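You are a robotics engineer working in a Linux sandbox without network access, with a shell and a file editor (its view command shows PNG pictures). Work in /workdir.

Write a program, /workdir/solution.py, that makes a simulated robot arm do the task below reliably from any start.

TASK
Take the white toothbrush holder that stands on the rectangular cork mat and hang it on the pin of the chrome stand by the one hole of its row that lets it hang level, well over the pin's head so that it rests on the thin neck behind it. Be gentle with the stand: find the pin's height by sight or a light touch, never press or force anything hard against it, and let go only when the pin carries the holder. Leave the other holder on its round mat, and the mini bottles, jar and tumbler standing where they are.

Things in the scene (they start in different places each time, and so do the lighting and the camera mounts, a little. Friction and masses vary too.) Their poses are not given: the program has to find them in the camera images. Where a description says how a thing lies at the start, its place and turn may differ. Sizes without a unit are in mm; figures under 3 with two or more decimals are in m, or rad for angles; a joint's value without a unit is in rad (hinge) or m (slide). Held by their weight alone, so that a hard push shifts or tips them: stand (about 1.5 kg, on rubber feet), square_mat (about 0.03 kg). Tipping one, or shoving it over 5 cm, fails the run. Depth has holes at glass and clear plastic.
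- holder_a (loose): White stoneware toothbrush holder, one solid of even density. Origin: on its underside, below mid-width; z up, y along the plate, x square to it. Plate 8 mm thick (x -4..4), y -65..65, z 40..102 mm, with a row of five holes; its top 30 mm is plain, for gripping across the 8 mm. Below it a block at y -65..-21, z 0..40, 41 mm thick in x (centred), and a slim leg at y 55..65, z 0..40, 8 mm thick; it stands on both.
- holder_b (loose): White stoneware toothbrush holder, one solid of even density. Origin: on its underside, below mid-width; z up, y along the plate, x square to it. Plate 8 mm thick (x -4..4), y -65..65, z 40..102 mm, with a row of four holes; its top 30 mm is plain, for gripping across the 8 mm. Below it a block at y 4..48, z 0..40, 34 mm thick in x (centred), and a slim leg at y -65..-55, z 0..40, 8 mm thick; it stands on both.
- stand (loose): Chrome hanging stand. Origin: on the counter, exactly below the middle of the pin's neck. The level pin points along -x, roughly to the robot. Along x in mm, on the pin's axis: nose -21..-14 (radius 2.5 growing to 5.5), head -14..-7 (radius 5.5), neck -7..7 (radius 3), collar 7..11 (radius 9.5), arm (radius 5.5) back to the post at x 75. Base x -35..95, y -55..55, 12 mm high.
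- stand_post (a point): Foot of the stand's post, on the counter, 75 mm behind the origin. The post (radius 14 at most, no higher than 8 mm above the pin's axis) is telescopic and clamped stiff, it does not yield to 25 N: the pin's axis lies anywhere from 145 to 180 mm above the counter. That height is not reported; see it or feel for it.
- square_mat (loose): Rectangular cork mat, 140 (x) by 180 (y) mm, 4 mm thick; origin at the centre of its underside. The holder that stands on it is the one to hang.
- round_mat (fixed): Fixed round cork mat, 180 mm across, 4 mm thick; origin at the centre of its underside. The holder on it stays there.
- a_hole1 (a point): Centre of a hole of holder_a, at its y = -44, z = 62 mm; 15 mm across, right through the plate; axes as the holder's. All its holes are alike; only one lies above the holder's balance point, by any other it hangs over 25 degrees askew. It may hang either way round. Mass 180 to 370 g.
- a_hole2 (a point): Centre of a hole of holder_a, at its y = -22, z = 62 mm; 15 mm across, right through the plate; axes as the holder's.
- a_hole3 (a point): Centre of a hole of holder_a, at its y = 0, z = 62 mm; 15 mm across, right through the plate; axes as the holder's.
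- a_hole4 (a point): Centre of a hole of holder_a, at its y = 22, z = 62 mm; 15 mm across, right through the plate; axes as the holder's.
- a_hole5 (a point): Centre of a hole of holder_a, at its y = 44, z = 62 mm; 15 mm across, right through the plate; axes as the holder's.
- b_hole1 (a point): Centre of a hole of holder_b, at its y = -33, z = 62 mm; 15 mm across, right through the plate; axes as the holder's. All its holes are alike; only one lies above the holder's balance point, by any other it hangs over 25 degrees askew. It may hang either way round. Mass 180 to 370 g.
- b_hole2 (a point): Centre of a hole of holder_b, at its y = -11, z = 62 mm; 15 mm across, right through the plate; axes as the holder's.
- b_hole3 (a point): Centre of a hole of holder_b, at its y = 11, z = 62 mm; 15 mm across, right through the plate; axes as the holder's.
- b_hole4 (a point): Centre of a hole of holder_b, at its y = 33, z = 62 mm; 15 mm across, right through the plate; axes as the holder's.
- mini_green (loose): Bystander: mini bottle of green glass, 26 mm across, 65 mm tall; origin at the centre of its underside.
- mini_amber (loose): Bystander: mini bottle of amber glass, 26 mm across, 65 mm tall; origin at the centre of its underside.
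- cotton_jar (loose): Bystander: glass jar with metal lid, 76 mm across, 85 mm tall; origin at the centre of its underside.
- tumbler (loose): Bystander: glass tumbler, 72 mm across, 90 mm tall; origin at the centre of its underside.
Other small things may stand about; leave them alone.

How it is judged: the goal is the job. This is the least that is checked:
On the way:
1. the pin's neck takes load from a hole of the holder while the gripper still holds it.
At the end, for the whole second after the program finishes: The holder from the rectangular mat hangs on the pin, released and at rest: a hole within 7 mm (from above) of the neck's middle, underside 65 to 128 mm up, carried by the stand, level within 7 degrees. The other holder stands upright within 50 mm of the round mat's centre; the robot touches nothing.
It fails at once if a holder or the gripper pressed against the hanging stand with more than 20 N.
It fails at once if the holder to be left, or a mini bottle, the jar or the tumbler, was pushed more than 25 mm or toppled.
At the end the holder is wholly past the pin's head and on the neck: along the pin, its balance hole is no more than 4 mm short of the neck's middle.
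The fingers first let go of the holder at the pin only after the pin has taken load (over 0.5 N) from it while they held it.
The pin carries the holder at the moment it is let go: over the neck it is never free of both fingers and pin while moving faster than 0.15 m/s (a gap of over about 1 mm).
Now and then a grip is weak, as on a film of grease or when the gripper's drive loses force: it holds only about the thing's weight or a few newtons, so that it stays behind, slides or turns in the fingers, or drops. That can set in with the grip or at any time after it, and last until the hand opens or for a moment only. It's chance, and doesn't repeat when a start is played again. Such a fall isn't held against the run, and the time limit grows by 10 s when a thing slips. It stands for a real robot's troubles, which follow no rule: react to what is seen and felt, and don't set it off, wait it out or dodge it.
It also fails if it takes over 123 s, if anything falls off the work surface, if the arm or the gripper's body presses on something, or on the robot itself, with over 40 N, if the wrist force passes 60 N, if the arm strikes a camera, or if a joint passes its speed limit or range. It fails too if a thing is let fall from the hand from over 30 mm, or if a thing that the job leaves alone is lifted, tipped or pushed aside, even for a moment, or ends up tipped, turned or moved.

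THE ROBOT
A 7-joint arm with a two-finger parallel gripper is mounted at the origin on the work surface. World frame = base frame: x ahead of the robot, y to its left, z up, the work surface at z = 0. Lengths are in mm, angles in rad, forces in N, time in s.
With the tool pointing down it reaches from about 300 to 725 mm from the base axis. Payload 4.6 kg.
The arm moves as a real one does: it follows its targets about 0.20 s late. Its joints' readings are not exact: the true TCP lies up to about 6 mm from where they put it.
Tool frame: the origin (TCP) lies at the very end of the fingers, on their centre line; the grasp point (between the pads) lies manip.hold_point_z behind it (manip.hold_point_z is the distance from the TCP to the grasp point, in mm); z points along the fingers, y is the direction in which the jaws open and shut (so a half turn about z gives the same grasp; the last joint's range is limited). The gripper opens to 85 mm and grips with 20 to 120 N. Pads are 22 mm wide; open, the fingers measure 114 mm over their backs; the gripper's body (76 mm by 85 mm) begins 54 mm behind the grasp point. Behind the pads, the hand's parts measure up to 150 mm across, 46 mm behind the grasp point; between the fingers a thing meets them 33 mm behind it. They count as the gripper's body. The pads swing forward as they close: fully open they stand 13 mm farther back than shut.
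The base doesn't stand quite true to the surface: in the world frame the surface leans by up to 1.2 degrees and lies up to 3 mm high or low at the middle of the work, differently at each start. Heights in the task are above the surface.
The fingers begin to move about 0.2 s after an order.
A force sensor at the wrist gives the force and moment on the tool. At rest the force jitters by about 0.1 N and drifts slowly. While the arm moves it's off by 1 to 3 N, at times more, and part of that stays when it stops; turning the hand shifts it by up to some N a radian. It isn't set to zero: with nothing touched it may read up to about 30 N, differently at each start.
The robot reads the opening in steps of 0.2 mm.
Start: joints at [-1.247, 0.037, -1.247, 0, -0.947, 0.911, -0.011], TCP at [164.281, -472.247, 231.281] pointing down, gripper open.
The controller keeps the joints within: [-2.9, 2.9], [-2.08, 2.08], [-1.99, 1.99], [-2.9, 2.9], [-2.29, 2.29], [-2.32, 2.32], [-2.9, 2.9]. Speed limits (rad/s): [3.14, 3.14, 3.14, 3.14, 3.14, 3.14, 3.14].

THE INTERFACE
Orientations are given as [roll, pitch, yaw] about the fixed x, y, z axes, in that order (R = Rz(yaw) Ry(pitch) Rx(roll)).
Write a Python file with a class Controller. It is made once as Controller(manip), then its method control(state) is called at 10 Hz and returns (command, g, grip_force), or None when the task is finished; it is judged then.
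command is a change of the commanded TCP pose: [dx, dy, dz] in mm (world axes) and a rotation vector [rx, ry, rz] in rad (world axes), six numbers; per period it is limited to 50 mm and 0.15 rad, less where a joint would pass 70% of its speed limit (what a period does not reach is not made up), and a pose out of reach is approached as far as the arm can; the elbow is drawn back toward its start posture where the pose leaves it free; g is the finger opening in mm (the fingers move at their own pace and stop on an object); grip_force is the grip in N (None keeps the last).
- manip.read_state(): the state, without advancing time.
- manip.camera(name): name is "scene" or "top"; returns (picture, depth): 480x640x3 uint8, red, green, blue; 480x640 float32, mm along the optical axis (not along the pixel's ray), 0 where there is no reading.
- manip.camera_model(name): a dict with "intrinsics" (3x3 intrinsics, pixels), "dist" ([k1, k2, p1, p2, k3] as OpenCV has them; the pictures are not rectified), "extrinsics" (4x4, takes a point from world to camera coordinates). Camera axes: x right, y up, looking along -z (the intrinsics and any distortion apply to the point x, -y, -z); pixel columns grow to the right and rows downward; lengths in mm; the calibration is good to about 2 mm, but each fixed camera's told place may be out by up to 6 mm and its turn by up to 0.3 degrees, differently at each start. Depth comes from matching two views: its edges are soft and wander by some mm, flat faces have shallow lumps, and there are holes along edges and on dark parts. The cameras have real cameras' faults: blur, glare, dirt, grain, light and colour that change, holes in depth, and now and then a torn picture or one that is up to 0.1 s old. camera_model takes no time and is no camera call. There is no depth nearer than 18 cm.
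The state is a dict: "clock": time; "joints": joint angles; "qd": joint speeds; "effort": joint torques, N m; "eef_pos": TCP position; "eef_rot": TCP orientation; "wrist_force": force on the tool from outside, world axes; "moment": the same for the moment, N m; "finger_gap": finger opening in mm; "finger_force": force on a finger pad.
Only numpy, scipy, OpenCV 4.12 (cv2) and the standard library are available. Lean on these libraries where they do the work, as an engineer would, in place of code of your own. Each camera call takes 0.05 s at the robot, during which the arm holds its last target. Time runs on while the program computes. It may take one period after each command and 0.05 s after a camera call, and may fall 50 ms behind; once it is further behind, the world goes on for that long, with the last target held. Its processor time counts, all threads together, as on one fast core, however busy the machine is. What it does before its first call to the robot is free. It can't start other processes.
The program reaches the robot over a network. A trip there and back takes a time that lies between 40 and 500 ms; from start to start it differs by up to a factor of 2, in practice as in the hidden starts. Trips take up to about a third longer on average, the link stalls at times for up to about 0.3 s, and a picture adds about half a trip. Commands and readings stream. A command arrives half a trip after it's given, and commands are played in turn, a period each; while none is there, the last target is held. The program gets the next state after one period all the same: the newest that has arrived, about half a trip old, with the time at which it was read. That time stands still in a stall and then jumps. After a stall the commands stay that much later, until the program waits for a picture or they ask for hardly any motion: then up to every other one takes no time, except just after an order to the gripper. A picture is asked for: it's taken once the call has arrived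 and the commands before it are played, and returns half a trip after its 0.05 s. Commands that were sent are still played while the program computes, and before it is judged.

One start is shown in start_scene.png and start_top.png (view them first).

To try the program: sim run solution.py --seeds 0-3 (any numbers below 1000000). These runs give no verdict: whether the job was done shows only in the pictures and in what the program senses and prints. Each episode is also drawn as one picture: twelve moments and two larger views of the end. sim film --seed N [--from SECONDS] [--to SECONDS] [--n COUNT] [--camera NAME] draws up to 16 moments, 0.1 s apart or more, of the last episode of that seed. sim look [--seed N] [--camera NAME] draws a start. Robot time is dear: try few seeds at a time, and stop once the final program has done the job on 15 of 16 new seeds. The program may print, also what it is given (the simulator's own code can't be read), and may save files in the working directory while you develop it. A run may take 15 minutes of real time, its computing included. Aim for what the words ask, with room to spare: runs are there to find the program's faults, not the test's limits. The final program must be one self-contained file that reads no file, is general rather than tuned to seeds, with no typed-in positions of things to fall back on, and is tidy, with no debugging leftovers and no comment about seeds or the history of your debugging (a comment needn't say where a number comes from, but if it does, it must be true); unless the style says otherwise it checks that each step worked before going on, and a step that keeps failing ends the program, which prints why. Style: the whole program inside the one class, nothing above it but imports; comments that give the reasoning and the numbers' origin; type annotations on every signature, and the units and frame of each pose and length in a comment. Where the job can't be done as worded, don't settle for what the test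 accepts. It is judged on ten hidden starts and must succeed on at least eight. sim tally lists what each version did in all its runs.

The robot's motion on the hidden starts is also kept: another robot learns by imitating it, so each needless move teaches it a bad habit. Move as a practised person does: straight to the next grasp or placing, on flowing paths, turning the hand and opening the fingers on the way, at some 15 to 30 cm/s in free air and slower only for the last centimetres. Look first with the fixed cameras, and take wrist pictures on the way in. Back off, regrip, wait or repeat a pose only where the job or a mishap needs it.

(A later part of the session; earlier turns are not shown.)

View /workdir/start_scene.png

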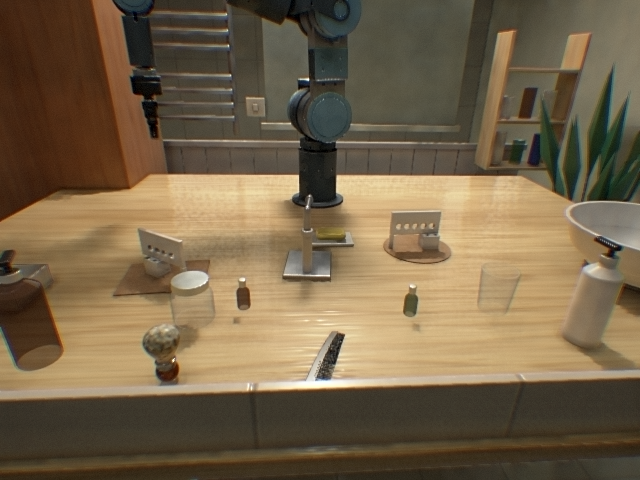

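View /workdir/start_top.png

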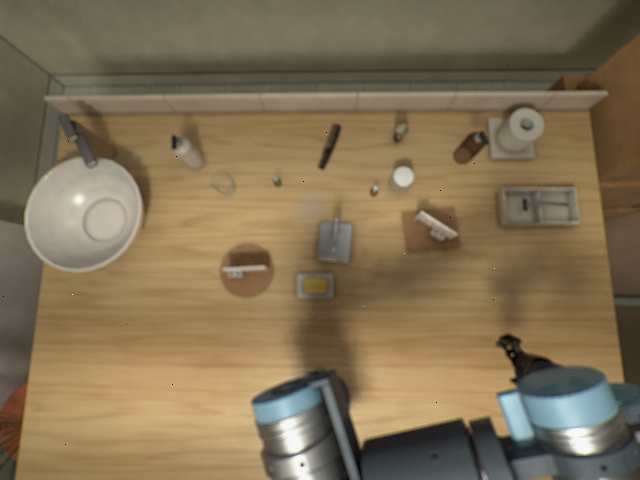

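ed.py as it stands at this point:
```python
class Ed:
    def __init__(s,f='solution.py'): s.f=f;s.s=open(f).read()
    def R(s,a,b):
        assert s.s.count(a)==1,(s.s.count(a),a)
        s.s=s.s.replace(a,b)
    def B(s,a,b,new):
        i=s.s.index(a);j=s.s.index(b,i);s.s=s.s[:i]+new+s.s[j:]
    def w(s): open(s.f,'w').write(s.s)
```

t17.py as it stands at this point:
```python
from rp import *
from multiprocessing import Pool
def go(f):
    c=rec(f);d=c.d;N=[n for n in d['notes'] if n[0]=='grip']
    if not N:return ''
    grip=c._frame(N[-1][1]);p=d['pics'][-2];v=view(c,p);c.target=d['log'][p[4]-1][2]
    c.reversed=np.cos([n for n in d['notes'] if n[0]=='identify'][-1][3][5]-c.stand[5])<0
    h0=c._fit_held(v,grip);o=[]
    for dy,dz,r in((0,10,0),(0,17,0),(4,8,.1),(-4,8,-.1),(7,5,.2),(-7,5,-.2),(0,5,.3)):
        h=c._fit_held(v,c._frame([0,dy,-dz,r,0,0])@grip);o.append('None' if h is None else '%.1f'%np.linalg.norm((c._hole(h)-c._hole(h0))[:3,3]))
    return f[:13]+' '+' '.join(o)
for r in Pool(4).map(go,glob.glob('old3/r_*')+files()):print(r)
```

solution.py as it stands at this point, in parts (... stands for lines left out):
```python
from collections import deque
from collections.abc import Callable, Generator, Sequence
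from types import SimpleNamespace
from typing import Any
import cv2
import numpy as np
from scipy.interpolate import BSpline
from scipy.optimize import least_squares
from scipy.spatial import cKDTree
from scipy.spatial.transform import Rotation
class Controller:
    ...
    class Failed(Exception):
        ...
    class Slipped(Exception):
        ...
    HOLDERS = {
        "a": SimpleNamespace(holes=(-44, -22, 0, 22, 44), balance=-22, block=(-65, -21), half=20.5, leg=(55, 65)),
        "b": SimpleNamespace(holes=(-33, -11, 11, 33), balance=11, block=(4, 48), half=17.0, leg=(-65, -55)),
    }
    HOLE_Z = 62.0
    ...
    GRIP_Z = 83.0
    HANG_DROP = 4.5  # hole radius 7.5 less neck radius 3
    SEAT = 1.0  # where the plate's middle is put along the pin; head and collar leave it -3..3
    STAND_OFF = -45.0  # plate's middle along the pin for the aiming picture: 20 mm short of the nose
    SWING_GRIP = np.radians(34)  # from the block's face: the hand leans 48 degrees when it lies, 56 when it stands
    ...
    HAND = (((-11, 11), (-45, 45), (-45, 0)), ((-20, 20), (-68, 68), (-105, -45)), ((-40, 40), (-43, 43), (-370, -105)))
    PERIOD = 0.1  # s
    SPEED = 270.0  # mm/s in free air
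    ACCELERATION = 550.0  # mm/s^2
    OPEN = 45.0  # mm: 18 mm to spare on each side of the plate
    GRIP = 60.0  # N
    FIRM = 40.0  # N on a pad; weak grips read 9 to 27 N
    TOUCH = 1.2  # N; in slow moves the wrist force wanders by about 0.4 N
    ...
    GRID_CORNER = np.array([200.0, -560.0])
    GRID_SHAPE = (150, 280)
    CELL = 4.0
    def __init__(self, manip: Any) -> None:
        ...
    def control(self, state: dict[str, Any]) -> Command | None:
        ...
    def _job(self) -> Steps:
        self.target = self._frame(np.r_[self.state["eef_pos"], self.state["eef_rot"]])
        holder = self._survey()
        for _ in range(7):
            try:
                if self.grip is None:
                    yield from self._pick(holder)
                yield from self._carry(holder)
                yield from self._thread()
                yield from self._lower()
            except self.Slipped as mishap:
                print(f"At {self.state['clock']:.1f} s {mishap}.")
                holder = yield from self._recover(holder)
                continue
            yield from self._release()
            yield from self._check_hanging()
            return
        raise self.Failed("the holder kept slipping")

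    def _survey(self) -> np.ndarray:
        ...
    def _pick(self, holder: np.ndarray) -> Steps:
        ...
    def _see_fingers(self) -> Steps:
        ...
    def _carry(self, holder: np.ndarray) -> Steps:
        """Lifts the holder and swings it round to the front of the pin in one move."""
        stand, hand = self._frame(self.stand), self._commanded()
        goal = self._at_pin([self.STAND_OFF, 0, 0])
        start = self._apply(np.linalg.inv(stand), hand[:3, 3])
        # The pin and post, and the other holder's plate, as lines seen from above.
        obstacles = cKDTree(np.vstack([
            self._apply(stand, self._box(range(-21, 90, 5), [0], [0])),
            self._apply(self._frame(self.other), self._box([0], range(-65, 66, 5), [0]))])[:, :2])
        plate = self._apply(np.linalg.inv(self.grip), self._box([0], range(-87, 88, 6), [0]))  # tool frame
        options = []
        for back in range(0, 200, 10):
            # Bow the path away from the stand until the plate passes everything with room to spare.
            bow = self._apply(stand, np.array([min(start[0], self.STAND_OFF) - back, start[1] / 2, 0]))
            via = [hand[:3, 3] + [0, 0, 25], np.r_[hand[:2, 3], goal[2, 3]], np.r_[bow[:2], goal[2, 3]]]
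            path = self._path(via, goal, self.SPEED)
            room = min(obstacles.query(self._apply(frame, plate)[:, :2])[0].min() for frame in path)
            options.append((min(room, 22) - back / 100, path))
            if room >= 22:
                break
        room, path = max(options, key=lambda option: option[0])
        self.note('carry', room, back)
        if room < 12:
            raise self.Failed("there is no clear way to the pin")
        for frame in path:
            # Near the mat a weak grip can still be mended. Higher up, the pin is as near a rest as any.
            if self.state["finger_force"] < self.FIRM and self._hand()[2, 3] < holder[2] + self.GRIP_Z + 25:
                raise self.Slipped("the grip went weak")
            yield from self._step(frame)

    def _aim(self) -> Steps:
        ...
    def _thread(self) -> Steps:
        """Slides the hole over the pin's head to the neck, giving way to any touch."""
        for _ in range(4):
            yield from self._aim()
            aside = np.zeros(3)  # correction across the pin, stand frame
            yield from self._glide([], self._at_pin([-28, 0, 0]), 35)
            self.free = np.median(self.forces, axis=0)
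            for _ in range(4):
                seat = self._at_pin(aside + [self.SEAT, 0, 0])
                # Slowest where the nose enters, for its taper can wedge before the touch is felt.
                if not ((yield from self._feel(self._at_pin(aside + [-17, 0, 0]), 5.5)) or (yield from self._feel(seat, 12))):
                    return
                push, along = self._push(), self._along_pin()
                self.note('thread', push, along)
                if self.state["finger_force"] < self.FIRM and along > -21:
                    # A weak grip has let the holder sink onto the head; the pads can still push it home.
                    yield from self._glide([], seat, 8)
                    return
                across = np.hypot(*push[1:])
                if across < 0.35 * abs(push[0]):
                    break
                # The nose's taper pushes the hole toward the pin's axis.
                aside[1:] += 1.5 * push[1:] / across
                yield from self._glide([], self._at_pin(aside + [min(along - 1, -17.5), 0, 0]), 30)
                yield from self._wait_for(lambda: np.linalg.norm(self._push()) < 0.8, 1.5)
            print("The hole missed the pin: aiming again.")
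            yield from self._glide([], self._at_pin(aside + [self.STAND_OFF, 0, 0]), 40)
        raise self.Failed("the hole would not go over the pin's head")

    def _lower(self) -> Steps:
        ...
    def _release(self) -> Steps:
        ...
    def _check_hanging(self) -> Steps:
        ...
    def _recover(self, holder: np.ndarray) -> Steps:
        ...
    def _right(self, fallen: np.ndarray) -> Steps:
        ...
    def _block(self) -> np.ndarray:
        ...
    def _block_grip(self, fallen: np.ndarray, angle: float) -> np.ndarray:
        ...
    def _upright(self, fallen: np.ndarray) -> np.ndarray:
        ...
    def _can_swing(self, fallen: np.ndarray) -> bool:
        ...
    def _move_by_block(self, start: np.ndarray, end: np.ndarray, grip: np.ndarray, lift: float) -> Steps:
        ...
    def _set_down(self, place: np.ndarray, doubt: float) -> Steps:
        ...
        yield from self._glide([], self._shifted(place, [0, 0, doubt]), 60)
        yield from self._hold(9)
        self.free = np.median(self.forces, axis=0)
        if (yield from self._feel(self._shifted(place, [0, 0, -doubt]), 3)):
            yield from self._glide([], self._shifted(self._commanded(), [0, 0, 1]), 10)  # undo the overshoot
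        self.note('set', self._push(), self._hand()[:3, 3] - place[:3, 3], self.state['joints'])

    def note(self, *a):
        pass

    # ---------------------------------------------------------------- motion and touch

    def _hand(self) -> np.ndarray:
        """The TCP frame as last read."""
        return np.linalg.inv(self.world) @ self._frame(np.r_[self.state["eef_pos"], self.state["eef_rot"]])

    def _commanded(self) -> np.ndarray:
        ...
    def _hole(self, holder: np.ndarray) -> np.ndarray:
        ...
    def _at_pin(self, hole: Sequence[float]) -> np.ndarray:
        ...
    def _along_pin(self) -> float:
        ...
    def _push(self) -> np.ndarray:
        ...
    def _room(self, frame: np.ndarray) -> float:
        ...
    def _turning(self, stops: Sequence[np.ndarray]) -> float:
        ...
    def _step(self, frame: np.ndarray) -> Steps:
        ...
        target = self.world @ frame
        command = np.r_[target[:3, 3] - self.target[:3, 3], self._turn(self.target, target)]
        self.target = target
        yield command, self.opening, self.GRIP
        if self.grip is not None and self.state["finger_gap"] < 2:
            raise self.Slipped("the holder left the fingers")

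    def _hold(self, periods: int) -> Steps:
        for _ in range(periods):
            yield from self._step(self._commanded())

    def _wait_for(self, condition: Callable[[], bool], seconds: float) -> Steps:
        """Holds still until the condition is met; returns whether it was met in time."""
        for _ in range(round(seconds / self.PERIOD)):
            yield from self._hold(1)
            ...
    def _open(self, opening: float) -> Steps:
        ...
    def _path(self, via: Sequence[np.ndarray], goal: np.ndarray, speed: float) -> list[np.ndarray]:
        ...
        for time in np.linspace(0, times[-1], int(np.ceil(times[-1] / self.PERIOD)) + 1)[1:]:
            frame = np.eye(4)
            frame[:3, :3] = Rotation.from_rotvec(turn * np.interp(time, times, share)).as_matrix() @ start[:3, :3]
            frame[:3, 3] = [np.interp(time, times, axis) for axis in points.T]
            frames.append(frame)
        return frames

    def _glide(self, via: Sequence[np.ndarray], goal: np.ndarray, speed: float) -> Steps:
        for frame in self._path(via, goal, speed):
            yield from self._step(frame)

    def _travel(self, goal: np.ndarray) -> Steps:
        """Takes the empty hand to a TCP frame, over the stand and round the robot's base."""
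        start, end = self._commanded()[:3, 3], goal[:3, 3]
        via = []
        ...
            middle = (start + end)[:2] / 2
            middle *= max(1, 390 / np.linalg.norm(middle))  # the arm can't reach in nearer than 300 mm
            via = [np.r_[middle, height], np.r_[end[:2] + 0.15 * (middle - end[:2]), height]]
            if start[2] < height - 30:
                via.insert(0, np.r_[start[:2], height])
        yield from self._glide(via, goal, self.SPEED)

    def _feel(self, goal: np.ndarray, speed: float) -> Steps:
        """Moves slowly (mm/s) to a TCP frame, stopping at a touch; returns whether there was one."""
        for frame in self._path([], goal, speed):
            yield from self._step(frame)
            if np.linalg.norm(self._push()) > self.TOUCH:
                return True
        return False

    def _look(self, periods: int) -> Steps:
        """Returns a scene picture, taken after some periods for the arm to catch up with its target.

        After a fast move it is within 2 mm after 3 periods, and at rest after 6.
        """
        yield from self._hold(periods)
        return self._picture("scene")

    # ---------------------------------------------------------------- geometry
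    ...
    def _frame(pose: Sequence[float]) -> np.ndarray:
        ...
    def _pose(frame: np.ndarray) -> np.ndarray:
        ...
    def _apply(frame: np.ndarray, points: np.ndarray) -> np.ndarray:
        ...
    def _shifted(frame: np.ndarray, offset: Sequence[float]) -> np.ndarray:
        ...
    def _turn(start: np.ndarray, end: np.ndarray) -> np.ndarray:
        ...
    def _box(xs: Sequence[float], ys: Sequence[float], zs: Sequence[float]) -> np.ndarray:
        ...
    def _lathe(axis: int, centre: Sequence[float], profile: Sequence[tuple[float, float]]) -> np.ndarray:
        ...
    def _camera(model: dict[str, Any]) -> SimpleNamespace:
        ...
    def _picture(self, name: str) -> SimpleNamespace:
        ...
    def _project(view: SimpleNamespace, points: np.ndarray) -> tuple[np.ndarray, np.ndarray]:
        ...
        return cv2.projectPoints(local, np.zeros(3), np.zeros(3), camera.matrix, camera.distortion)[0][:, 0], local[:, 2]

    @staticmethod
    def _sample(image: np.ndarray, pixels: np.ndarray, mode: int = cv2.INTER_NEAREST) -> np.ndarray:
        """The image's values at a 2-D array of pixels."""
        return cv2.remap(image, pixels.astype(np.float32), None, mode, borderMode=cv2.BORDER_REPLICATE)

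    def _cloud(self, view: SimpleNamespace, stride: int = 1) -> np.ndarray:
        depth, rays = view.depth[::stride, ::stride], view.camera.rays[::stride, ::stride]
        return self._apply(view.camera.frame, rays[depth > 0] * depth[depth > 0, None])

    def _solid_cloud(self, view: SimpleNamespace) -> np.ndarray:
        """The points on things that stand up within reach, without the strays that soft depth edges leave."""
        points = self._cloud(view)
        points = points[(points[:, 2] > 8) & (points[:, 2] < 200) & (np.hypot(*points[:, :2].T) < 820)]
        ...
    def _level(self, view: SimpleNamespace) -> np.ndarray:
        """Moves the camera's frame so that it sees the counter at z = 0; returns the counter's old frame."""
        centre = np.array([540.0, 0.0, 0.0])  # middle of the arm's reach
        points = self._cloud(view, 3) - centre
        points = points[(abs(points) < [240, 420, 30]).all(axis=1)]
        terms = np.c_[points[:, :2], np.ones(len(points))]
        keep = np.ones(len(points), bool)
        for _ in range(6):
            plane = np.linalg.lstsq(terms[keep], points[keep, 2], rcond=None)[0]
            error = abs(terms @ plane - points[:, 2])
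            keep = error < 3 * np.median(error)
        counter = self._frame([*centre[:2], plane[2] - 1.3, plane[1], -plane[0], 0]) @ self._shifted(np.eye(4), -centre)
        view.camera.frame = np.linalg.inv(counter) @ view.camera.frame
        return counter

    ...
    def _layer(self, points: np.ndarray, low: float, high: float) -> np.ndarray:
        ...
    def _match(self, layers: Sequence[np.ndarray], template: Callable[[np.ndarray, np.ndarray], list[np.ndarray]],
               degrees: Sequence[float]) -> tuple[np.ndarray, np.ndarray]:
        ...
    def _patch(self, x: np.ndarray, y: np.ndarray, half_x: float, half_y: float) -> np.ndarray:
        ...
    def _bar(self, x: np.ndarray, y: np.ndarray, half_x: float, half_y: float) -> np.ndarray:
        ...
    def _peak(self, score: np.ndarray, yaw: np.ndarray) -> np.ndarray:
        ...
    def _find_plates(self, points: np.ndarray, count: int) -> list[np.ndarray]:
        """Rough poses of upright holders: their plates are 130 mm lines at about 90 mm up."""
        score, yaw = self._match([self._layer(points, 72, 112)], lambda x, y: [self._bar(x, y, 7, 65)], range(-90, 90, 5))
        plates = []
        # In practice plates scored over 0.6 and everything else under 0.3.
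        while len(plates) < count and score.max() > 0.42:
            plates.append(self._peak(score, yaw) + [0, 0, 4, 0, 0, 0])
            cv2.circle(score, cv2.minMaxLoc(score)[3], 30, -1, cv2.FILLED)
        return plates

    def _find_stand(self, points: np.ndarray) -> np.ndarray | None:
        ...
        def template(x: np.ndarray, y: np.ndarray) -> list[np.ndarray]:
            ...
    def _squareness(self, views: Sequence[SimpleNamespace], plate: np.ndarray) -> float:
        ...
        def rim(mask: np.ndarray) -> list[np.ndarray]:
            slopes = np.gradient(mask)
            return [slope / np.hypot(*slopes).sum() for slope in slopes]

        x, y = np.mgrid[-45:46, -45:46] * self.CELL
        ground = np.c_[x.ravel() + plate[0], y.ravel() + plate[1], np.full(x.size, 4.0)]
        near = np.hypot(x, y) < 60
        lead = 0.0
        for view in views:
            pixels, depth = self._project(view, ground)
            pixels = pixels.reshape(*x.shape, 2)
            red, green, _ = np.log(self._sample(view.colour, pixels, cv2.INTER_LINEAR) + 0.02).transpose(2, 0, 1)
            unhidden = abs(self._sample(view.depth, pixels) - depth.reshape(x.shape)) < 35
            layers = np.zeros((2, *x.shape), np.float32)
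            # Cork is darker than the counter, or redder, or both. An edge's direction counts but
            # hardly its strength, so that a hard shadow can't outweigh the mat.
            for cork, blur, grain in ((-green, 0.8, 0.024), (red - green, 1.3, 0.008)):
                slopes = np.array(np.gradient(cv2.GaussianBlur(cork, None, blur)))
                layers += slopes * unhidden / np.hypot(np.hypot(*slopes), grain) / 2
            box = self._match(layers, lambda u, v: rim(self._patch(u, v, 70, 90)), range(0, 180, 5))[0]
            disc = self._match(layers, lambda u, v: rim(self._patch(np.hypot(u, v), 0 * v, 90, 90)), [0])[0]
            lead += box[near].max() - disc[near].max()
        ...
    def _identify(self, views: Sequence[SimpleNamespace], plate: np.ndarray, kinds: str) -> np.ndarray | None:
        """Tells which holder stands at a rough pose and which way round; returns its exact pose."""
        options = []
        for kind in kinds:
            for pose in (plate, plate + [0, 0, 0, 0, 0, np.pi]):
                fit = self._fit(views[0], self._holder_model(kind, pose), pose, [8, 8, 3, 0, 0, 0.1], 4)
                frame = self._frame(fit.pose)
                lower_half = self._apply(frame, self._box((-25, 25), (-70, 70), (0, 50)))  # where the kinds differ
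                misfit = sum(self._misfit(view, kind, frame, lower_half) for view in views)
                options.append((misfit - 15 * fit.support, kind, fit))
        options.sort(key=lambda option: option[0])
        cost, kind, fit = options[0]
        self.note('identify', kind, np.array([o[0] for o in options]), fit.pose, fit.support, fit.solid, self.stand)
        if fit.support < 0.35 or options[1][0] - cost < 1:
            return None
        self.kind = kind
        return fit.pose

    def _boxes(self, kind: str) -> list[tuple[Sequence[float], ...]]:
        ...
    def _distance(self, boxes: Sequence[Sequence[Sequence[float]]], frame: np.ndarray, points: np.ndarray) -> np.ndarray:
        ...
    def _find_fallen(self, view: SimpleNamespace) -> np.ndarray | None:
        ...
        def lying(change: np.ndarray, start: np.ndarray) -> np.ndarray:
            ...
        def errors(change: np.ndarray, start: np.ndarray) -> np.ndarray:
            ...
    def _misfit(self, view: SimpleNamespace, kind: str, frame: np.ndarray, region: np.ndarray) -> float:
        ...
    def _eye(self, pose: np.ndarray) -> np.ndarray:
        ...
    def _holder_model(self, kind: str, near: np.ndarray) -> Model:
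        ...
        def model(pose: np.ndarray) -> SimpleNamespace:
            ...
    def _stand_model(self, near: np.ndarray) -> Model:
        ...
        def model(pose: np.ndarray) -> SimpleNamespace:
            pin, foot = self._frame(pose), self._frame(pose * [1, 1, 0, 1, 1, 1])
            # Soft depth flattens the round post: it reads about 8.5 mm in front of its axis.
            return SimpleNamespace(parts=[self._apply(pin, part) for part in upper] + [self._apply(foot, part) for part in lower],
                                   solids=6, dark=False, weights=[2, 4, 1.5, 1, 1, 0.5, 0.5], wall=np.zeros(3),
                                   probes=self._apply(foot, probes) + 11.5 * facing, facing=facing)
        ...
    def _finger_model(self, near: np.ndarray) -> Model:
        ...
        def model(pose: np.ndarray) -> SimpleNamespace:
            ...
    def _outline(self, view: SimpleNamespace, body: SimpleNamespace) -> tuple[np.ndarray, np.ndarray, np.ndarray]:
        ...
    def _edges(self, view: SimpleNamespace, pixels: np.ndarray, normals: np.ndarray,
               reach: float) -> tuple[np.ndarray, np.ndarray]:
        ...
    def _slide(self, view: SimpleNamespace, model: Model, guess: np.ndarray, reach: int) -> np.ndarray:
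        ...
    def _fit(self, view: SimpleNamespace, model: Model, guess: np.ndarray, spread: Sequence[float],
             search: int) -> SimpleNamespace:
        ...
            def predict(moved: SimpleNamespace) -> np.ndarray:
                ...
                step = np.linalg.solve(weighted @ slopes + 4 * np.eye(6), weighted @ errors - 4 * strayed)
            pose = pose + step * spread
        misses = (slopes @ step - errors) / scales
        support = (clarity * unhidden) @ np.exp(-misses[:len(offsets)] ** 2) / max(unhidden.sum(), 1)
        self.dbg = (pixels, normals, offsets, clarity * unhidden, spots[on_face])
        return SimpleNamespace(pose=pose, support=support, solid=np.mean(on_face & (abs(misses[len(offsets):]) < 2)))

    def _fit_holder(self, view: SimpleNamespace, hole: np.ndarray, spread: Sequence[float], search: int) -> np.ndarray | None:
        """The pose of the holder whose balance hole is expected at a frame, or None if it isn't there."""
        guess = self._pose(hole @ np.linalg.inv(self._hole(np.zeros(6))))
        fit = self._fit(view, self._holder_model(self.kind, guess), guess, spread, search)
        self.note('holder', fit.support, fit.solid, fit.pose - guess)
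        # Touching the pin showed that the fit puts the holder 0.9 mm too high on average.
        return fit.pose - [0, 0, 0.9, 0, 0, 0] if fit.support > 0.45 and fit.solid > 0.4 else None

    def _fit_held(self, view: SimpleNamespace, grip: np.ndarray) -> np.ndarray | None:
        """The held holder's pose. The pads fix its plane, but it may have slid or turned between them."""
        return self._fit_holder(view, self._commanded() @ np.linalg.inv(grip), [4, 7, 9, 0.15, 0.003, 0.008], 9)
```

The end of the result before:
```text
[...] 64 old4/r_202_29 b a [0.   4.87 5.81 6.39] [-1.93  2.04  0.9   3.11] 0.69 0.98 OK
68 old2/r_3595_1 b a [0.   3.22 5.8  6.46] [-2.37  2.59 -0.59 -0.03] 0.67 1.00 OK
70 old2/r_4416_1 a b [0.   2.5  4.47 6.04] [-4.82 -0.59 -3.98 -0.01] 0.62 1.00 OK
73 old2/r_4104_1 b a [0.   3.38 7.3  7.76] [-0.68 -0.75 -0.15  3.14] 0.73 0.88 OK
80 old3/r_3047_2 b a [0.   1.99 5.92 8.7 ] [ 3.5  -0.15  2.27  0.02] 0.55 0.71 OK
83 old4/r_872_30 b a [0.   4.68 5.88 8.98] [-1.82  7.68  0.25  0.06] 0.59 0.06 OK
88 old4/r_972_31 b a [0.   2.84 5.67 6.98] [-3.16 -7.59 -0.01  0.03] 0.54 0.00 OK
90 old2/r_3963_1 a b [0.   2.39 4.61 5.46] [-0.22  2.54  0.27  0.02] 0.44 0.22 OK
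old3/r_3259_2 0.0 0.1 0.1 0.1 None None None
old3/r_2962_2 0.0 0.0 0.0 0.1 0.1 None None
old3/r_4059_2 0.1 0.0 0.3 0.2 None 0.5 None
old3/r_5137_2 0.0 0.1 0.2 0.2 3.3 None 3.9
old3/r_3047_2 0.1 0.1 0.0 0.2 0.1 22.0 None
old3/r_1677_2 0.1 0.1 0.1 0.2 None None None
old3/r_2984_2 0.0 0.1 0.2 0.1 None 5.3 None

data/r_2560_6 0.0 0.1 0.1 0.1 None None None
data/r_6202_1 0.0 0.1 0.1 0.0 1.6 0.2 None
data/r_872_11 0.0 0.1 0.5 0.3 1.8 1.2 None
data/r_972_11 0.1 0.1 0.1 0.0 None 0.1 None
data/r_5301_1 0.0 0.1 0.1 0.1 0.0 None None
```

```bash
cd /workdir; export OMP_NUM_THREADS=1 OPENBLAS_NUM_THREADS=1; cp solution.py with_notes.py; python3 - <<'E'
from ed import Ed
import re
e=Ed()
e.s=re.sub(r"\n *self\.note\(.*","",e.s)
e.R("    def note(self, *a):\n        pass\n\n","")
e.s=re.sub(r"\n *self\.dbg = .*","",e.s)
e.R("options[1][0] - cost < 1:","options[1][0] - cost < 0.4:")
e.s=e.s[:e.s.index("    def _fit_holder")]+'''    def _fit_holder(self, view: SimpleNamespace, hole: np.ndarray, spread: Sequence[float], search: int) -> np.ndarray | None:
        """The pose of the holder whose balance hole is expected at a frame, or None if it isn't there."""
        fits = []
        for askew in (0, -0.22, 0.22):  # it may have turned about the pin or the pads
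            guess = self._pose(hole @ self._frame([0, 0, 0, askew, 0, 0]) @ np.linalg.inv(self._hole(np.zeros(6))))
            fits.append(self._fit(view, self._holder_model(self.kind, guess), guess, spread, search))
            if fits[-1].support > 0.62:
                break
        fit = max(fits, key=lambda fit: fit.support)
        # True fits had a support over 0.6, fits to an empty hand 0.4 at most. Touching the pin
        # showed that they put the holder 0.9 mm too high on average.
        return fit.pose - [0, 0, 0.9, 0, 0, 0] if fit.support > 0.47 and fit.solid > 0.4 else None

    def _fit_held(self, view: SimpleNamespace, grip: np.ndarray) -> np.ndarray | None:
        """The held holder's pose. The pads fix its plane, but it may have slid or turned between them."""
        return self._fit_holder(view, self._commanded() @ np.linalg.inv(grip), [4, 7, 9, 0.15, 0.003, 0.008], 9)
'''
e.R('''                holder = yield from self._recover(holder)
                continue
''','''                if self._along_pin() < -4 or np.linalg.norm(self._hand()[:3, 3] - self.stand[:3]) > 50:
                    holder = yield from self._recover(holder)
                    continue
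                # Over the neck it can only have sunk onto the pin, which the last look checks.
''')
e.R('self.state["finger_force"] < self.FIRM and along > -21:','self.state["finger_force"] < self.FIRM and push[2] > 0.7 * abs(push[0]):')
e.R("via = [hand[:3, 3] + [0, 0, 25], np.r_","via = [np.r_[hand[:2, 3], min(hand[2, 3] + 25, goal[2, 3])], np.r_")
e.w()
E
python3 t17.py; sed -n 1,420p solution.py
```

```text
old3/r_3259_2 0.0 0.1 0.1 0.1 0.0 0.1 0.0
old3/r_2962_2 0.0 0.0 0.0 0.1 0.1 0.0 0.0
old3/r_4059_2 0.1 0.0 0.3 0.2 0.1 0.1 0.2
old3/r_5137_2 0.0 0.1 0.2 0.2 0.1 0.1 0.0
old3/r_3047_2 0.1 0.1 0.0 0.2 0.1 0.1 0.0
old3/r_1677_2 0.1 0.1 0.1 0.2 0.1 0.1 0.0
old3/r_2984_2 0.0 0.1 0.2 0.1 0.1 0.0 0.0

data/r_2560_6 0.0 0.1 0.1 0.1 0.0 0.0 0.0
data/r_6202_1 0.0 0.1 0.1 0.0 0.1 0.2 0.1
data/r_872_11 0.8 0.6 0.7 1.1 1.0 0.6 1.1
data/r_972_11 0.1 0.1 0.1 0.0 0.0 0.1 0.1
data/r_5301_1 0.0 0.1 0.1 0.1 0.0 0.0 0.0
from collections import deque
from collections.abc import Callable, Generator, Sequence
from types import SimpleNamespace
from typing import Any

import cv2
import numpy as np
from scipy.interpolate import BSpline
from scipy.optimize import least_squares
from scipy.spatial import cKDTree
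from scipy.spatial.transform import Rotation


class Controller:
    """Hangs the holder from the rectangular mat on the stand's pin, by its balance hole.

    The cameras and the joint readings are each several mm out, while the hole clears the pin's
    head by only 2 mm. So both close approaches are aimed by comparing two things in one scene
    picture, where those errors cancel: the fingertips with the plate, then the hole with the pin.
    The wrist force guards the threading and tells when the pin carries the holder.

    Lengths are in mm, angles in rad, forces in N. Unless a comment says otherwise, points and
    poses are in the counter frame: the world frame as the scene camera sees it, levelled so that
    z = 0 is the counter. A "pose" is [x, y, z, roll, pitch, yaw]; a "frame" is the same as a 4x4
    matrix. A stand's pose is that of the middle of its neck, so its z is the pin's height.
    """

    Command = tuple[np.ndarray, float, float]
    Steps = Generator[Command, None, Any]
    Model = Callable[[np.ndarray], SimpleNamespace]

    class Failed(Exception):
        """The job cannot go on."""

    class Slipped(Exception):
        """The grip has gone weak or the holder has left the fingers."""

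    # Holder frame, mm, from the task. The volumes of plate, block and leg put the balance point
    # at y = -21.9 for holder a and 11.2 for holder b: under hole 2 and hole 3.
    HOLDERS = {
        "a": SimpleNamespace(holes=(-44, -22, 0, 22, 44), balance=-22, block=(-65, -21), half=20.5, leg=(55, 65)),
        "b": SimpleNamespace(holes=(-33, -11, 11, 33), balance=11, block=(4, 48), half=17.0, leg=(-65, -55)),
    }
    HOLE_Z = 62.0
    # Fingertip height on the holder. Once it hangs, the collar reaches 62 + 4.5 + 9.5 = 76 mm,
    # so this clears the collar by 6 mm and leaves 20 mm of the plate between the pads.
    GRIP_Z = 83.0
    HANG_DROP = 4.5  # hole radius 7.5 less neck radius 3
    SEAT = 1.0  # where the plate's middle is put along the pin; head and collar leave it -3..3
    STAND_OFF = -45.0  # plate's middle along the pin for the aiming picture: 20 mm short of the nose

    SWING_GRIP = np.radians(34)  # from the block's face: the hand leans 48 degrees when it lies, 56 when it stands
    # Tool frame, mm: x, y and z spans of the fingers, their links, and the body with the wrist.
    HAND = (((-11, 11), (-45, 45), (-45, 0)), ((-20, 20), (-68, 68), (-105, -45)), ((-40, 40), (-43, 43), (-370, -105)))

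    PERIOD = 0.1  # s
    SPEED = 270.0  # mm/s in free air
    ACCELERATION = 550.0  # mm/s^2
    OPEN = 45.0  # mm: 18 mm to spare on each side of the plate
    GRIP = 60.0  # N
    FIRM = 40.0  # N on a pad; weak grips read 9 to 27 N
    TOUCH = 1.2  # N; in slow moves the wrist force wanders by about 0.4 N

    # Search grid on the counter, covering the arm's reach: corner (mm), cells, cell size (mm).
    GRID_CORNER = np.array([200.0, -560.0])
    GRID_SHAPE = (150, 280)
    CELL = 4.0

    def __init__(self, manip: Any) -> None:
        cv2.setNumThreads(1)
        self.manip = manip
        self.cameras = {name: self._camera(manip.camera_model(name)) for name in ("scene", "top")}
        self.script = self._job()
        self.state: dict[str, Any] = {}
        self.forces: deque[np.ndarray] = deque(maxlen=5)  # latest wrist forces, world axes
        self.world = np.eye(4)  # counter frame -> the world frame of the joint readings
        self.target = np.eye(4)  # commanded TCP frame, world frame
        self.opening = 85.0
        self.grip: np.ndarray | None = None  # TCP frame in the balance hole's frame, while the holder is held
        self.free = np.zeros(3)  # wrist force with the holder carried freely, world axes
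        self.reversed = False  # whether the holder's x runs against the stand's
        self.kind = "a"
        self.stand = np.zeros(6)  # pose
        self.other = np.zeros(6)  # pose of the holder that stays
        self.calibrated: np.ndarray | None = None  # TCP frame at which the fingertips were last measured
        self.scenery = np.zeros((0, 3))  # points seen at the start on everything else that stands up

    def control(self, state: dict[str, Any]) -> Command | None:
        self.state = state
        self.forces.append(np.array(state["wrist_force"]))
        try:
            return next(self.script, None)
        except self.Failed as reason:
            print(f"Stopped: {reason}.")
            return None

    # ---------------------------------------------------------------- the job

    def _job(self) -> Steps:
        self.target = self._frame(np.r_[self.state["eef_pos"], self.state["eef_rot"]])
        holder = self._survey()
        for _ in range(7):
            try:
                if self.grip is None:
                    yield from self._pick(holder)
                yield from self._carry(holder)
                yield from self._thread()
                yield from self._lower()
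            except self.Slipped as mishap:
                print(f"At {self.state['clock']:.1f} s {mishap}.")
                if self._along_pin() < -4 or np.linalg.norm(self._hand()[:3, 3] - self.stand[:3]) > 50:
                    holder = yield from self._recover(holder)
                    continue
                # Over the neck it can only have sunk onto the pin, which the last look checks.
            yield from self._release()
            yield from self._check_hanging()
            return
        raise self.Failed("the holder kept slipping")

    def _survey(self) -> np.ndarray:
        """Finds the stand and both holders; returns the pose of the one to hang."""
        for _ in range(4):
            views = [self._picture("scene"), self._picture("top")]
            self.world = self.world @ self._level(views[0])
            self._level(views[1])
            points = np.vstack([self._cloud(view) for view in views])
            rough = self._find_stand(points)
            plates = self._find_plates(points, 2)
            if rough is None or len(plates) < 2:
                continue
            stand = self._fit(views[0], self._stand_model(rough), rough, [8, 8, 8, 0, 0, 0.1], 4)
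            squareness = [self._squareness(views, plate) for plate in plates]
            if stand.support < 0.35 or abs(squareness[0] - squareness[1]) < 0.1:
                continue
            self.stand, self.other = stand.pose, plates[np.argmin(squareness)]
            holder = self._identify(views, plates[np.argmax(squareness)], "ab")
            if holder is not None:
                points = self._solid_cloud(views[0])
                self.scenery = points[self._distance(self._boxes(self.kind), self._frame(holder), points) > 25]
                return holder
        raise self.Failed("the stand, the holders and their mats could not be made out")

    def _pick(self, holder: np.ndarray) -> Steps:
        """Grips the plate above its balance hole, where its weight can't turn it in the fingers."""
        self.reversed = np.cos(holder[5] - self.stand[5]) < 0
        grips = [self._frame([0, 0, self.GRIP_Z - self.HOLE_Z, np.pi, 0, yaw]) for yaw in (-np.pi / 2, np.pi / 2)]
        grip = min(grips, key=lambda grip: self._turning([self._hole(holder) @ grip, self._frame(self.stand) @ grip]))
        grasp = self._hole(holder) @ grip
        yield from self._open(self.OPEN)
        miss = np.linalg.inv(grasp) @ self._commanded()
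        # The arm's error changes with its posture, so it is measured near each new place.
        elsewhere = (self.calibrated is None or np.linalg.norm((grasp - self.calibrated)[:2, 3]) > 80
                     or np.linalg.norm(self._turn(self.calibrated, grasp)) > 0.4)
        if elsewhere or abs(miss[1, 3]) > 12 or abs(miss[0, 3]) > 30 or abs(miss[0, 1]) > 0.3:
            # Tips 21 mm over the plate: more than the errors of camera and arm together.
            yield from self._travel(self._shifted(grasp, [0, 0, 40]))
        if elsewhere:
            yield from self._see_fingers()
        halfway = (self._commanded()[2, 3] - grasp[2, 3]) / 2
        yield from self._glide([grasp[:3, 3] + [0, 0, halfway]], grasp, 90)
        self.opening = 0.0
        yield from self._wait_for(lambda: self.state["finger_gap"] < 8.5, 3)
        yield from self._hold(1)
        self.grip = grip
        if not 2 < self.state["finger_gap"] < 8.5:
            raise self.Slipped("the fingers did not close on the plate")

    def _see_fingers(self) -> Steps:
        """Corrects the world frame so that the fingertips read where the scene camera sees them."""
        for _ in range(3):
            view = yield from self._look(4)
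            told = self._pose(self._commanded())
            seen = self._fit(view, self._finger_model(told), told, [6, 7, 7, 0, 0, 0], 9)
            if seen.support > 0.4:
                self.world = self.world @ self._shifted(np.eye(4), told[:3] - seen.pose[:3])
                self.calibrated = self._commanded()
                return
        if self.calibrated is None:
            raise self.Failed("the fingertips could not be made out")

    def _carry(self, holder: np.ndarray) -> Steps:
        """Lifts the holder and swings it round to the front of the pin in one move."""
        stand, hand = self._frame(self.stand), self._commanded()
        goal = self._at_pin([self.STAND_OFF, 0, 0])
        start = self._apply(np.linalg.inv(stand), hand[:3, 3])
        # The pin and post, and the other holder's plate, as lines seen from above.
        obstacles = cKDTree(np.vstack([
            self._apply(stand, self._box(range(-21, 90, 5), [0], [0])),
            self._apply(self._frame(self.other), self._box([0], range(-65, 66, 5), [0]))])[:, :2])
        plate = self._apply(np.linalg.inv(self.grip), self._box([0], range(-87, 88, 6), [0]))  # tool frame
        options = []
        for back in range(0, 200, 10):
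            # Bow the path away from the stand until the plate passes everything with room to spare.
            bow = self._apply(stand, np.array([min(start[0], self.STAND_OFF) - back, start[1] / 2, 0]))
            via = [np.r_[hand[:2, 3], min(hand[2, 3] + 25, goal[2, 3])], np.r_[hand[:2, 3], goal[2, 3]], np.r_[bow[:2], goal[2, 3]]]
            path = self._path(via, goal, self.SPEED)
            room = min(obstacles.query(self._apply(frame, plate)[:, :2])[0].min() for frame in path)
            options.append((min(room, 22) - back / 100, path))
            if room >= 22:
                break
        room, path = max(options, key=lambda option: option[0])
        if room < 12:
            raise self.Failed("there is no clear way to the pin")
        for frame in path:
            # Near the mat a weak grip can still be mended. Higher up, the pin is as near a rest as any.
            if self.state["finger_force"] < self.FIRM and self._hand()[2, 3] < holder[2] + self.GRIP_Z + 25:
                raise self.Slipped("the grip went weak")
            yield from self._step(frame)

    def _aim(self) -> Steps:
        """Measures the pin and the held hole in one picture."""
        for _ in range(4):
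            view = yield from self._look(6)
            held = self._fit_held(view, self.grip)
            stand = self._fit(view, self._stand_model(self.stand), self.stand, [3, 3, 1.5, 0, 0, 0.03], 0)
            if held is None or stand.support < 0.35:
                continue
            # Two pictures that agree on the stand rule out a torn one.
            agreed = np.linalg.norm((stand.pose - self.stand)[:3]) < 2
            self.stand = (self.stand + stand.pose) / 2 if agreed else stand.pose
            if agreed:
                self.grip = np.linalg.inv(self._hole(held)) @ self._commanded()
                return
        raise self.Failed("the hole and the pin could not be made out together")

    def _thread(self) -> Steps:
        """Slides the hole over the pin's head to the neck, giving way to any touch."""
        for _ in range(4):
            yield from self._aim()
            aside = np.zeros(3)  # correction across the pin, stand frame
            yield from self._glide([], self._at_pin([-28, 0, 0]), 35)
            self.free = np.median(self.forces, axis=0)
            for _ in range(4):
                seat = self._at_pin(aside + [self.SEAT, 0, 0])
                # Slowest where the nose enters, for its taper can wedge before the touch is felt.
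                if not ((yield from self._feel(self._at_pin(aside + [-17, 0, 0]), 5.5)) or (yield from self._feel(seat, 12))):
                    return
                push, along = self._push(), self._along_pin()
                if self.state["finger_force"] < self.FIRM and push[2] > 0.7 * abs(push[0]):
                    # A weak grip has let the holder sink onto the head; the pads can still push it home.
                    yield from self._glide([], seat, 8)
                    return
                across = np.hypot(*push[1:])
                if across < 0.35 * abs(push[0]):
                    break
                # The nose's taper pushes the hole toward the pin's axis.
                aside[1:] += 1.5 * push[1:] / across
                yield from self._glide([], self._at_pin(aside + [min(along - 1, -17.5), 0, 0]), 30)
                yield from self._wait_for(lambda: np.linalg.norm(self._push()) < 0.8, 1.5)
            print("The hole missed the pin: aiming again.")
            yield from self._glide([], self._at_pin(aside + [self.STAND_OFF, 0, 0]), 40)
        raise self.Failed("the hole would not go over the pin's head")

    def _lower(self) -> Steps:
        """Lets the holder down until the neck bears it, in the middle of the hole."""
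        axes = self._frame(self.stand)[:3, :3]
        # Having passed the head, the hole has at least 2.5 mm to go down to the neck.
        brisk = 8
        for _ in range(3):
            for period in range(100):
                push = self._push()
                if -push[0] > max(self.TOUCH, push[2]):
                    step = [-0.25, 0, 0]  # off the collar
                elif push[2] > 0.9:
                    break
                else:
                    # The touch is felt about 0.7 s late and costs about 14 N per mm, hence 0.8 mm/s.
                    step = [0, 0, -0.3 if period < brisk else -0.08]
                yield from self._step(self._shifted(self._commanded(), axes @ step))
            else:
                raise self.Failed("the pin was not felt under the hole")
            yield from self._step(self._shifted(self._commanded(), [0, 0, 0.15]))
            yield from self._hold(4)
            push = self._push()
            brisk = 0
            if push[2] < 0.9:
                continue
            # Resting 1.5 mm off the hole's middle would tilt it by some 4 degrees, and in trials made
            # the force lean by 1 in 10. The arm's own flexing adds a lean of 0.18 toward its base.
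            outward = self.stand[:2] / np.hypot(*self.stand[:2])
            lean = push[1] / push[2] + 0.18 * outward @ axes[:2, 1]
            if abs(lean) < 0.1 or push[2] < 3:
                return
            yield from self._glide([], self._shifted(self._commanded(), axes @ [0, 1.4 * np.sign(lean), 0.6]), 5)
            yield from self._wait_for(lambda: self._push()[2] < 0.7, 1.5)
        if not (yield from self._wait_for(lambda: self._push()[2] > 0.9, 1)):
            raise self.Failed("the holder would not settle on the neck")

    def _release(self) -> Steps:
        """Opens the fingers and draws them up and back, clear of the plate."""
        self.grip = None
        yield from self._open(35)
        hand = self._commanded()
        away = self._shifted(hand, [0, 0, 70] - 30 * self._frame(self.stand)[:3, 0])
        yield from self._glide([hand[:3, 3] + [0, 0, 45], hand[:3, 3] + [0, 0, 60]], away, 170)

    def _check_hanging(self) -> Steps:
        stand = self._frame(self.stand)
        for _ in range(3):
            view = yield from self._look(3)
            hung = self._fit_holder(view, self._shifted(stand, [0, 0, -self.HANG_DROP]), [4, 3, 3, 0.1, 0.03, 0.1], 3)
            if hung is None:
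                continue
            hole = self._pose(np.linalg.inv(stand) @ self._hole(hung))  # stand frame
            if hole[0] > -4 and abs(hole[3]) < np.radians(7):
                print(f"Done: the holder hangs {np.degrees(abs(hole[3])):.1f} degrees from level, "
                      f"{hole[0]:+.1f} mm from the middle of the neck.")
                return
        raise self.Failed("the holder is not seen to hang level on the neck")

    # ---------------------------------------------------------------- after a slip

    def _recover(self, holder: np.ndarray) -> Steps:
        """Stops and sees what happened; returns the pose at which the holder stands, or stood if it is still held."""
        grip, self.grip = self.grip, None
        view = yield from self._look(4)
        yield from self._hold(1)
        if 2 < self.state["finger_gap"] < 8.5 and (held := self._fit_held(view, grip)) is not None:
            grip = np.linalg.inv(self._hole(held)) @ self._commanded()
            # The plate's top is 40 mm over the hole: carry on if 12 mm of it are still firmly held.
            if self.state["finger_force"] > self.FIRM and grip[2, 3] < 28 and abs(held[3]) < 0.15:
                self.grip = grip
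                return holder
            if held[2] > holder[2] + 3:
                yield from self._set_down(self._hole(np.r_[held[:2], holder[2], 0, 0, held[5]]) @ grip, 2.5)
                yield from self._open(self.OPEN)
                view = yield from self._look(1)
        for _ in range(8):
            points = self._cloud(view)
            plates = self._find_plates(points[np.linalg.norm(points[:, :2] - self.other[:2], axis=1) > 90], 1)
            if plates and (standing := self._identify([view], plates[0], self.kind)) is not None:
                if self._room(self._hole(standing) @ self._frame([0, 0, self.GRIP_Z - self.HOLE_Z, np.pi, 0, np.pi / 2])) < -5:
                    raise self.Failed("the holder has landed where there is no room for the hand")
                return standing
            if (fallen := self._find_fallen(view)) is not None:
                yield from self._right(fallen)
            view = yield from self._look(3)
        raise self.Failed("the holder is not to be seen standing, and could not be stood up")

    def _right(self, fallen: np.ndarray) -> Steps:
        """Takes a holder that lies at a frame one step toward standing.

        Held by its block, it comes upright as the hand swings from a lean of some 50 degrees on one
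        side to the same on the other. The arm can lean that far only across its own direction, so the
        holder is first laid on a clear spot with its top pointing that way.
        """
        block = self._apply(fallen, self._block())
        if not self._can_swing(fallen):
            # Square to the block's face if there is room, else leaning away from what is in the way.
            grips = [self._block_grip(fallen, angle) for angle in (0, 0.2, -0.25, -0.5)]
            grip = max(grips, key=lambda grip: min(self._room(fallen @ grip), 15))
            spots = [radius * np.array([np.cos(angle), np.sin(angle)])
                     for radius in (390, 430, 470) for angle in np.radians(range(-66, 67, 6))]
            for spot in sorted(spots, key=lambda spot: np.linalg.norm(spot - block[:2])):
                # The least turn that brings the holder's y into line with the arm.
                yaw = (np.arctan2(spot[1], spot[0]) - np.arctan2(fallen[1, 1], fallen[0, 1]) + np.pi / 2) % np.pi - np.pi / 2
                laid = self._frame([*spot, 0, 0, 0, yaw]) @ self._shifted(fallen, [-block[0], -block[1], 0])
                laid[2, 3] -= max(block[2] - 27, 0)  # it may have been lying on something
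                way = [self._shifted(fallen @ grip, share * np.r_[spot - block[:2], 0] + [0, 0, 60]) for share in (0.25, 0.5, 0.75, 1)]
                if self._can_swing(laid) and min(map(self._room, way)) > 8:
                    print("The holder has fallen over: moving it to a clear spot.")
                    yield from self._move_by_block(fallen, laid, grip, 60)
                    return
            raise self.Failed("there is no clear spot on which to stand the fallen holder up")
        print("Standing the holder up.")
        yield from self._move_by_block(fallen, self._upright(fallen), self._block_grip(fallen, self.SWING_GRIP), 40)

    def _block(self) -> np.ndarray:
        """Where the block is gripped (holder frame): 6 mm under its middle, so that the pads clear the plate."""
        return np.array([0, np.mean(self.HOLDERS[self.kind].block), 14])

    def _block_grip(self, fallen: np.ndarray, angle: float) -> np.ndarray:
        """The TCP frame (holder frame) across the block, the wrist at an angle from the upper face toward the top."""
        back = np.array([np.sign(fallen[2, 0]) * np.cos(angle), 0, np.sin(angle)])
        grips = []
        for jaws in ([0, 1, 0], [0, -1, 0]):
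            grip = np.eye(4)
            grip[:3] = np.c_[np.cross(back, jaws), jaws, -back, self._block() + 2 * back]
            grips.append(grip)
        return min(grips, key=lambda grip: self._turning([fallen @ grip]))

    def _upright(self, fallen: np.ndarray) -> np.ndarray:
        """The frame of a fallen holder turned about its y to stand on the counter, its block in the same place."""
        upright = self._frame([0, 0, 0, 0, 0, np.arctan2(-fallen[0, 1], fallen[1, 1])])
        return self._shifted(upright, (self._apply(fallen, self._block()) - self._apply(upright, self._block())) * [1, 1, 0])

    def _can_swing(self, fallen: np.ndarray) -> bool:
        """Whether a holder lying at a frame can be swung upright there, and then be seen."""
        block, upright = self._apply(fallen, self._block()), self._upright(fallen)
        radius, eye = np.hypot(*block[:2]), self._eye(self._pose(upright))
        if not 360 < radius < 520 or abs(block[:2] @ fallen[:2, 1]) < 0.93 * radius or abs(eye[0]) < 0.4 * abs(eye[1]):
            return False
        grip = self._block_grip(fallen, self.SWING_GRIP)
        things = self.scenery[self.scenery[:, 2] > 10]
        return (min(self._room(frame @ grip) for frame in (fallen, upright)) > 20
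                and min(self._distance(self._boxes(self.kind), frame, things).min() for frame in (fallen, upright)) > 30)

    def _move_by_block(self, start: np.ndarray, end: np.ndarray, grip: np.ndarray, lift: float) -> Steps:
        """Moves the holder from one frame to another, lifted by `lift` mm; `grip` is the TCP frame in its own."""
        grasp, place = start @ grip, end @ grip
        if self._room(grasp) < 3:
            raise self.Failed("there is no room for the hand at the fallen holder")
        before = self._shifted(grasp, -70 * grasp[:3, 2])
        height = self.stand[2] + 45 if self._room(self._shifted(grasp, [0, 0, 100])) < 80 else before[2, 3] + 30
        hand = self._commanded()[:3, 3]
        height = max(height, hand[2] + 25 * (self._room(self._commanded()) < 40))
        yield from self._glide([np.r_[hand[:2], height]], self._shifted(before, [0, 0, height - before[2, 3]]), 160)
        self.opening = 70.0  # the block is 44 mm wide
        yield from self._glide([], before, 160)
        yield from self._see_fingers()
        yield from self._glide([self._shifted(grasp, -40 * grasp[:3, 2])[:3, 3]], grasp, 80)
        yield from self._hold(3)
        self.opening = 0.0
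        yield from self._wait_for(lambda: self.state["finger_gap"] < 47, 3)
        yield from self._hold(2)
        if 38 < self.state["finger_gap"] < 47 and self.state["finger_force"] > self.FIRM:
            yield from self._glide([], self._shifted(grasp, [0, 0, lift]), 100)
            yield from self._glide([], self._shifted(place, [0, 0, lift]), 130)
            if self.state["finger_gap"] > 38:
                yield from self._set_down(place, 14)
```

```bash
cd /workdir; python3 - <<'E'
from ed import Ed
e=Ed()
e.R("clears the collar by 6 mm and leaves 20 mm","clears the collar by 7 mm and leaves 19 mm")
e.B("        # Having passed the head","            # Resting 1.5 mm off",'''        # Having passed the head, the hole has at least 2.5 mm to go, so the first 8 periods are brisk.
        brisk, load = 8, 0.9
        for _ in range(3):
            for period in range(100):
                push = self._push()
                if -push[0] > max(self.TOUCH, push[2]):
                    step = [-0.25, 0, 0]  # off the collar; mm, stand's axes
                elif push[2] < load:
                    # The touch is felt about 0.7 s late and costs about 14 N per mm, hence 0.8 mm/s.
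                    step = [0, 0, -0.3 if period < brisk else -0.08]
                elif period < 8 and self._along_pin() < self.SEAT - 2:
                    step, brisk = [0, 0, 0], 0  # a late reading, from when the hole was still on the head
                else:
                    break
                yield from self._step(self._shifted(self._commanded(), axes @ step))
            else:
                raise self.Failed("the pin was not felt under the hole")
            # Ease off part of the overshoot, and make sure of the load: the lightest holder weighs 1.8 N.
            yield from self._step(self._shifted(self._commanded(), [0, 0, 0.15]))
            yield from self._hold(4)
            push, brisk, load = self._push(), 0, 1.5
            if push[2] < load:
                continue
''')
e.R("self._push()[2] > 0.9, 1)):","self._push()[2] > load, 1)):")
e.B("        height = self.stand[2] + 45 if","        self.opening = 70.0",'''        # Near the stand the hand turns above the pin, then comes straight down.
        hand = self._commanded()
        cramped = min(self._room(hand), self._room(self._shifted(grasp, [0, 0, 100]))) < 80
        height = max(hand[2, 3], self.stand[2] + 45 if cramped else before[2, 3] + 30)
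        yield from self._glide([np.r_[hand[:2, 3], height]], self._shifted(before, [0, 0, height - before[2, 3]]), 160)
''')
e.R("        if 38 < self.state[\"finger_gap\"] < 47 and","        # If the grip fails, now or on the way, the hand withdraws and the next look finds the holder.\n        if 38 < self.state[\"finger_gap\"] < 47 and")
e.R("After a fast move it is within 2 mm after 3 periods, and at rest after 6.","After a fast move it may still be a mm or two short after 3 periods; 6 let it come to rest.")
e.R("# In practice plates","# In trials plates")
e.R("    def _job(self) -> Steps:\n",'    def _job(self) -> Steps:\n        """The whole task, as a generator of one command per period."""\n')
e.R("    def _check_hanging(self) -> Steps:\n",'    def _check_hanging(self) -> Steps:\n        """Confirms by sight that the holder hangs level on the neck."""\n')
e.R('''    def _pick(self, holder: np.ndarray) -> Steps:
        """Grips the plate above''','''    def _pick(self, holder: np.ndarray) -> Steps:
        """Grips the holder standing at a pose above''')
e.R("        grips = [self._frame([0, 0, self.GRIP_Z","        # The two half-turn grips, as TCP frames in the hole's frame.\n        grips = [self._frame([0, 0, self.GRIP_Z")
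e.R("        miss = np.linalg.inv(grasp) @ self._commanded()\n","        # After a slip the fingers may still be astride the plate, and can go straight back down.\n        miss = np.linalg.inv(grasp) @ self._commanded()  # the hand in the grasp's frame\n")
e.R('"""Lifts the holder and swings it round to the front of the pin in one move."""','"""Lifts the holder from the pose it stood at and swings it to the front of the pin, in one move."""')
e.R("        start = self._apply(np.linalg.inv(stand), hand[:3, 3])\n","        start = self._apply(np.linalg.inv(stand), hand[:3, 3])  # stand frame\n")
e.R("[0]))  # tool frame","[0]))  # either way round; tool frame")
e.R("                across = np.hypot(*push[1:])\n                if across < 0.35 * abs(push[0]):\n                    break\n","                across = np.hypot(*push[1:])\n                if across < 0.35 * abs(push[0]):\n                    break  # the nose has met the plate's face, which tells no direction\n")
e.R("        self.opening = 85.0\n","        self.opening = 85.0  # commanded finger opening\n")
e.R('        self.kind = "a"\n','        self.kind = "a"  # of the holder to hang, once the survey has told it\n')
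e.R("    def _hold(self, periods: int) -> Steps:\n",'    def _hold(self, periods: int) -> Steps:\n        """Keeps the present target."""\n')
e.R("speed: float) -> Steps:\n        for frame in self._path(via",'speed: float) -> Steps:\n        """Moves to a TCP frame by way of some points, at up to a speed in mm/s."""\n        for frame in self._path(via')
e.R("stride: int = 1) -> np.ndarray:\n",'stride: int = 1) -> np.ndarray:\n        """The points of a view\'s depth picture."""\n')
e.R("        options = []\n        for kind in kinds:","        # Depth shows where the block is and the edges show the holes; the two are weighed about evenly.\n        options = []\n        for kind in kinds:")
e.R("        counter = self._frame([*centre[:2], plane[2] - 1.3","        # The plane reads about 1.3 mm high, going by the holders' feet and by touching the pin.\n        counter = self._frame([*centre[:2], plane[2] - 1.3")
e.R("            # Soft depth flattens the round post: it reads about 8.5 mm in front of its axis.\n","            # The post's face is put 11.5 mm before its axis, which agreed best with touching the collar.\n")
e.R("            lead += box","            lead += box")
e.w()
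E
sed -i 's/which agreed best with touching the collar/a figure set by touching the collar/' solution.py
cat > swing.py <<'E'
    def _check_hanging(s):
        yield from super()._check_hanging()
        S=s._frame(s.stand);o=[]
        for i in range(7):
            v=s._picture('scene');h=s._fit_holder(v,s._shifted(S,[0,0,-4.5]),[4,3,3,.1,.03,.1],0)
            if h is not None:o.append(np.degrees(s._pose(np.linalg.inv(S)@s._hole(h))[3]))
        print('roll over time',np.array(o))
E
cat solution.py devtail.py swing.py > dev.py; sim run dev.py --seeds 30-33
```

```text
seed 30: ran (32.78 s, 0.81 s of it while the program computed)
  peaks (forces smoothed over 0.04 s; joint_speed as a share of its limit): {'wrist_N': 7.22, 'joint_speed': 0.26}
  printed:
    Done: the holder hangs 1.2 degrees from level, +1.3 mm from the middle of the neck.
    roll over time [1.14 0.99 0.94 1.04 0.95 1.04 1.01]
    data/r_4308_15678.pkl
seed 31: ran (26.83 s, 0.78 s of it while the program computed)
  peaks (forces smoothed over 0.04 s; joint_speed as a share of its limit): {'wrist_N': 7.96, 'joint_speed': 0.29}
  printed:
    Done: the holder hangs 1.5 degrees from level, -0.0 mm from the middle of the neck.
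    roll over time [-1.4  -1.95 -1.53 -1.54 -1.4  -1.54 -1.57]
    data/r_2403_15676.pkl
seed 32: ran (32.37 s, 0.72 s of it while the program computed)
  peaks (forces smoothed over 0.04 s; joint_speed as a share of its limit): {'wrist_N': 14.3, 'joint_speed': 0.24}
  printed:
    Done: the holder hangs 0.2 degrees from level, +2.0 mm from the middle of the neck.
    roll over time [0.36 0.38 0.23 0.38 0.41 0.28 0.21]
    data/r_2287_15679.pkl
seed 33: ran (28.61 s, 0.78 s of it while the program computed)
  peaks (forces smoothed over 0.04 s; joint_speed as a share of its limit): {'wrist_N': 8.67, 'joint_speed': 0.39}
  printed:
    Done: the holder hangs 2.0 degrees from level, +0.7 mm from the middle of the neck.
    roll over time [-1.57 -1.58 -1.63 -1.74 -1.66 -1.57 -1.65]
    data/r_1057_15680.pkl
seed 30 drawn, picture: /workdir/pics/film_56_30.png
seed 31 drawn, picture: /workdir/pics/film_56_31.png
seed 32 drawn, picture: /workdir/pics/film_56_32.png
seed 33 drawn, picture: /workdir/pics/film_56_33.png
4 run
```

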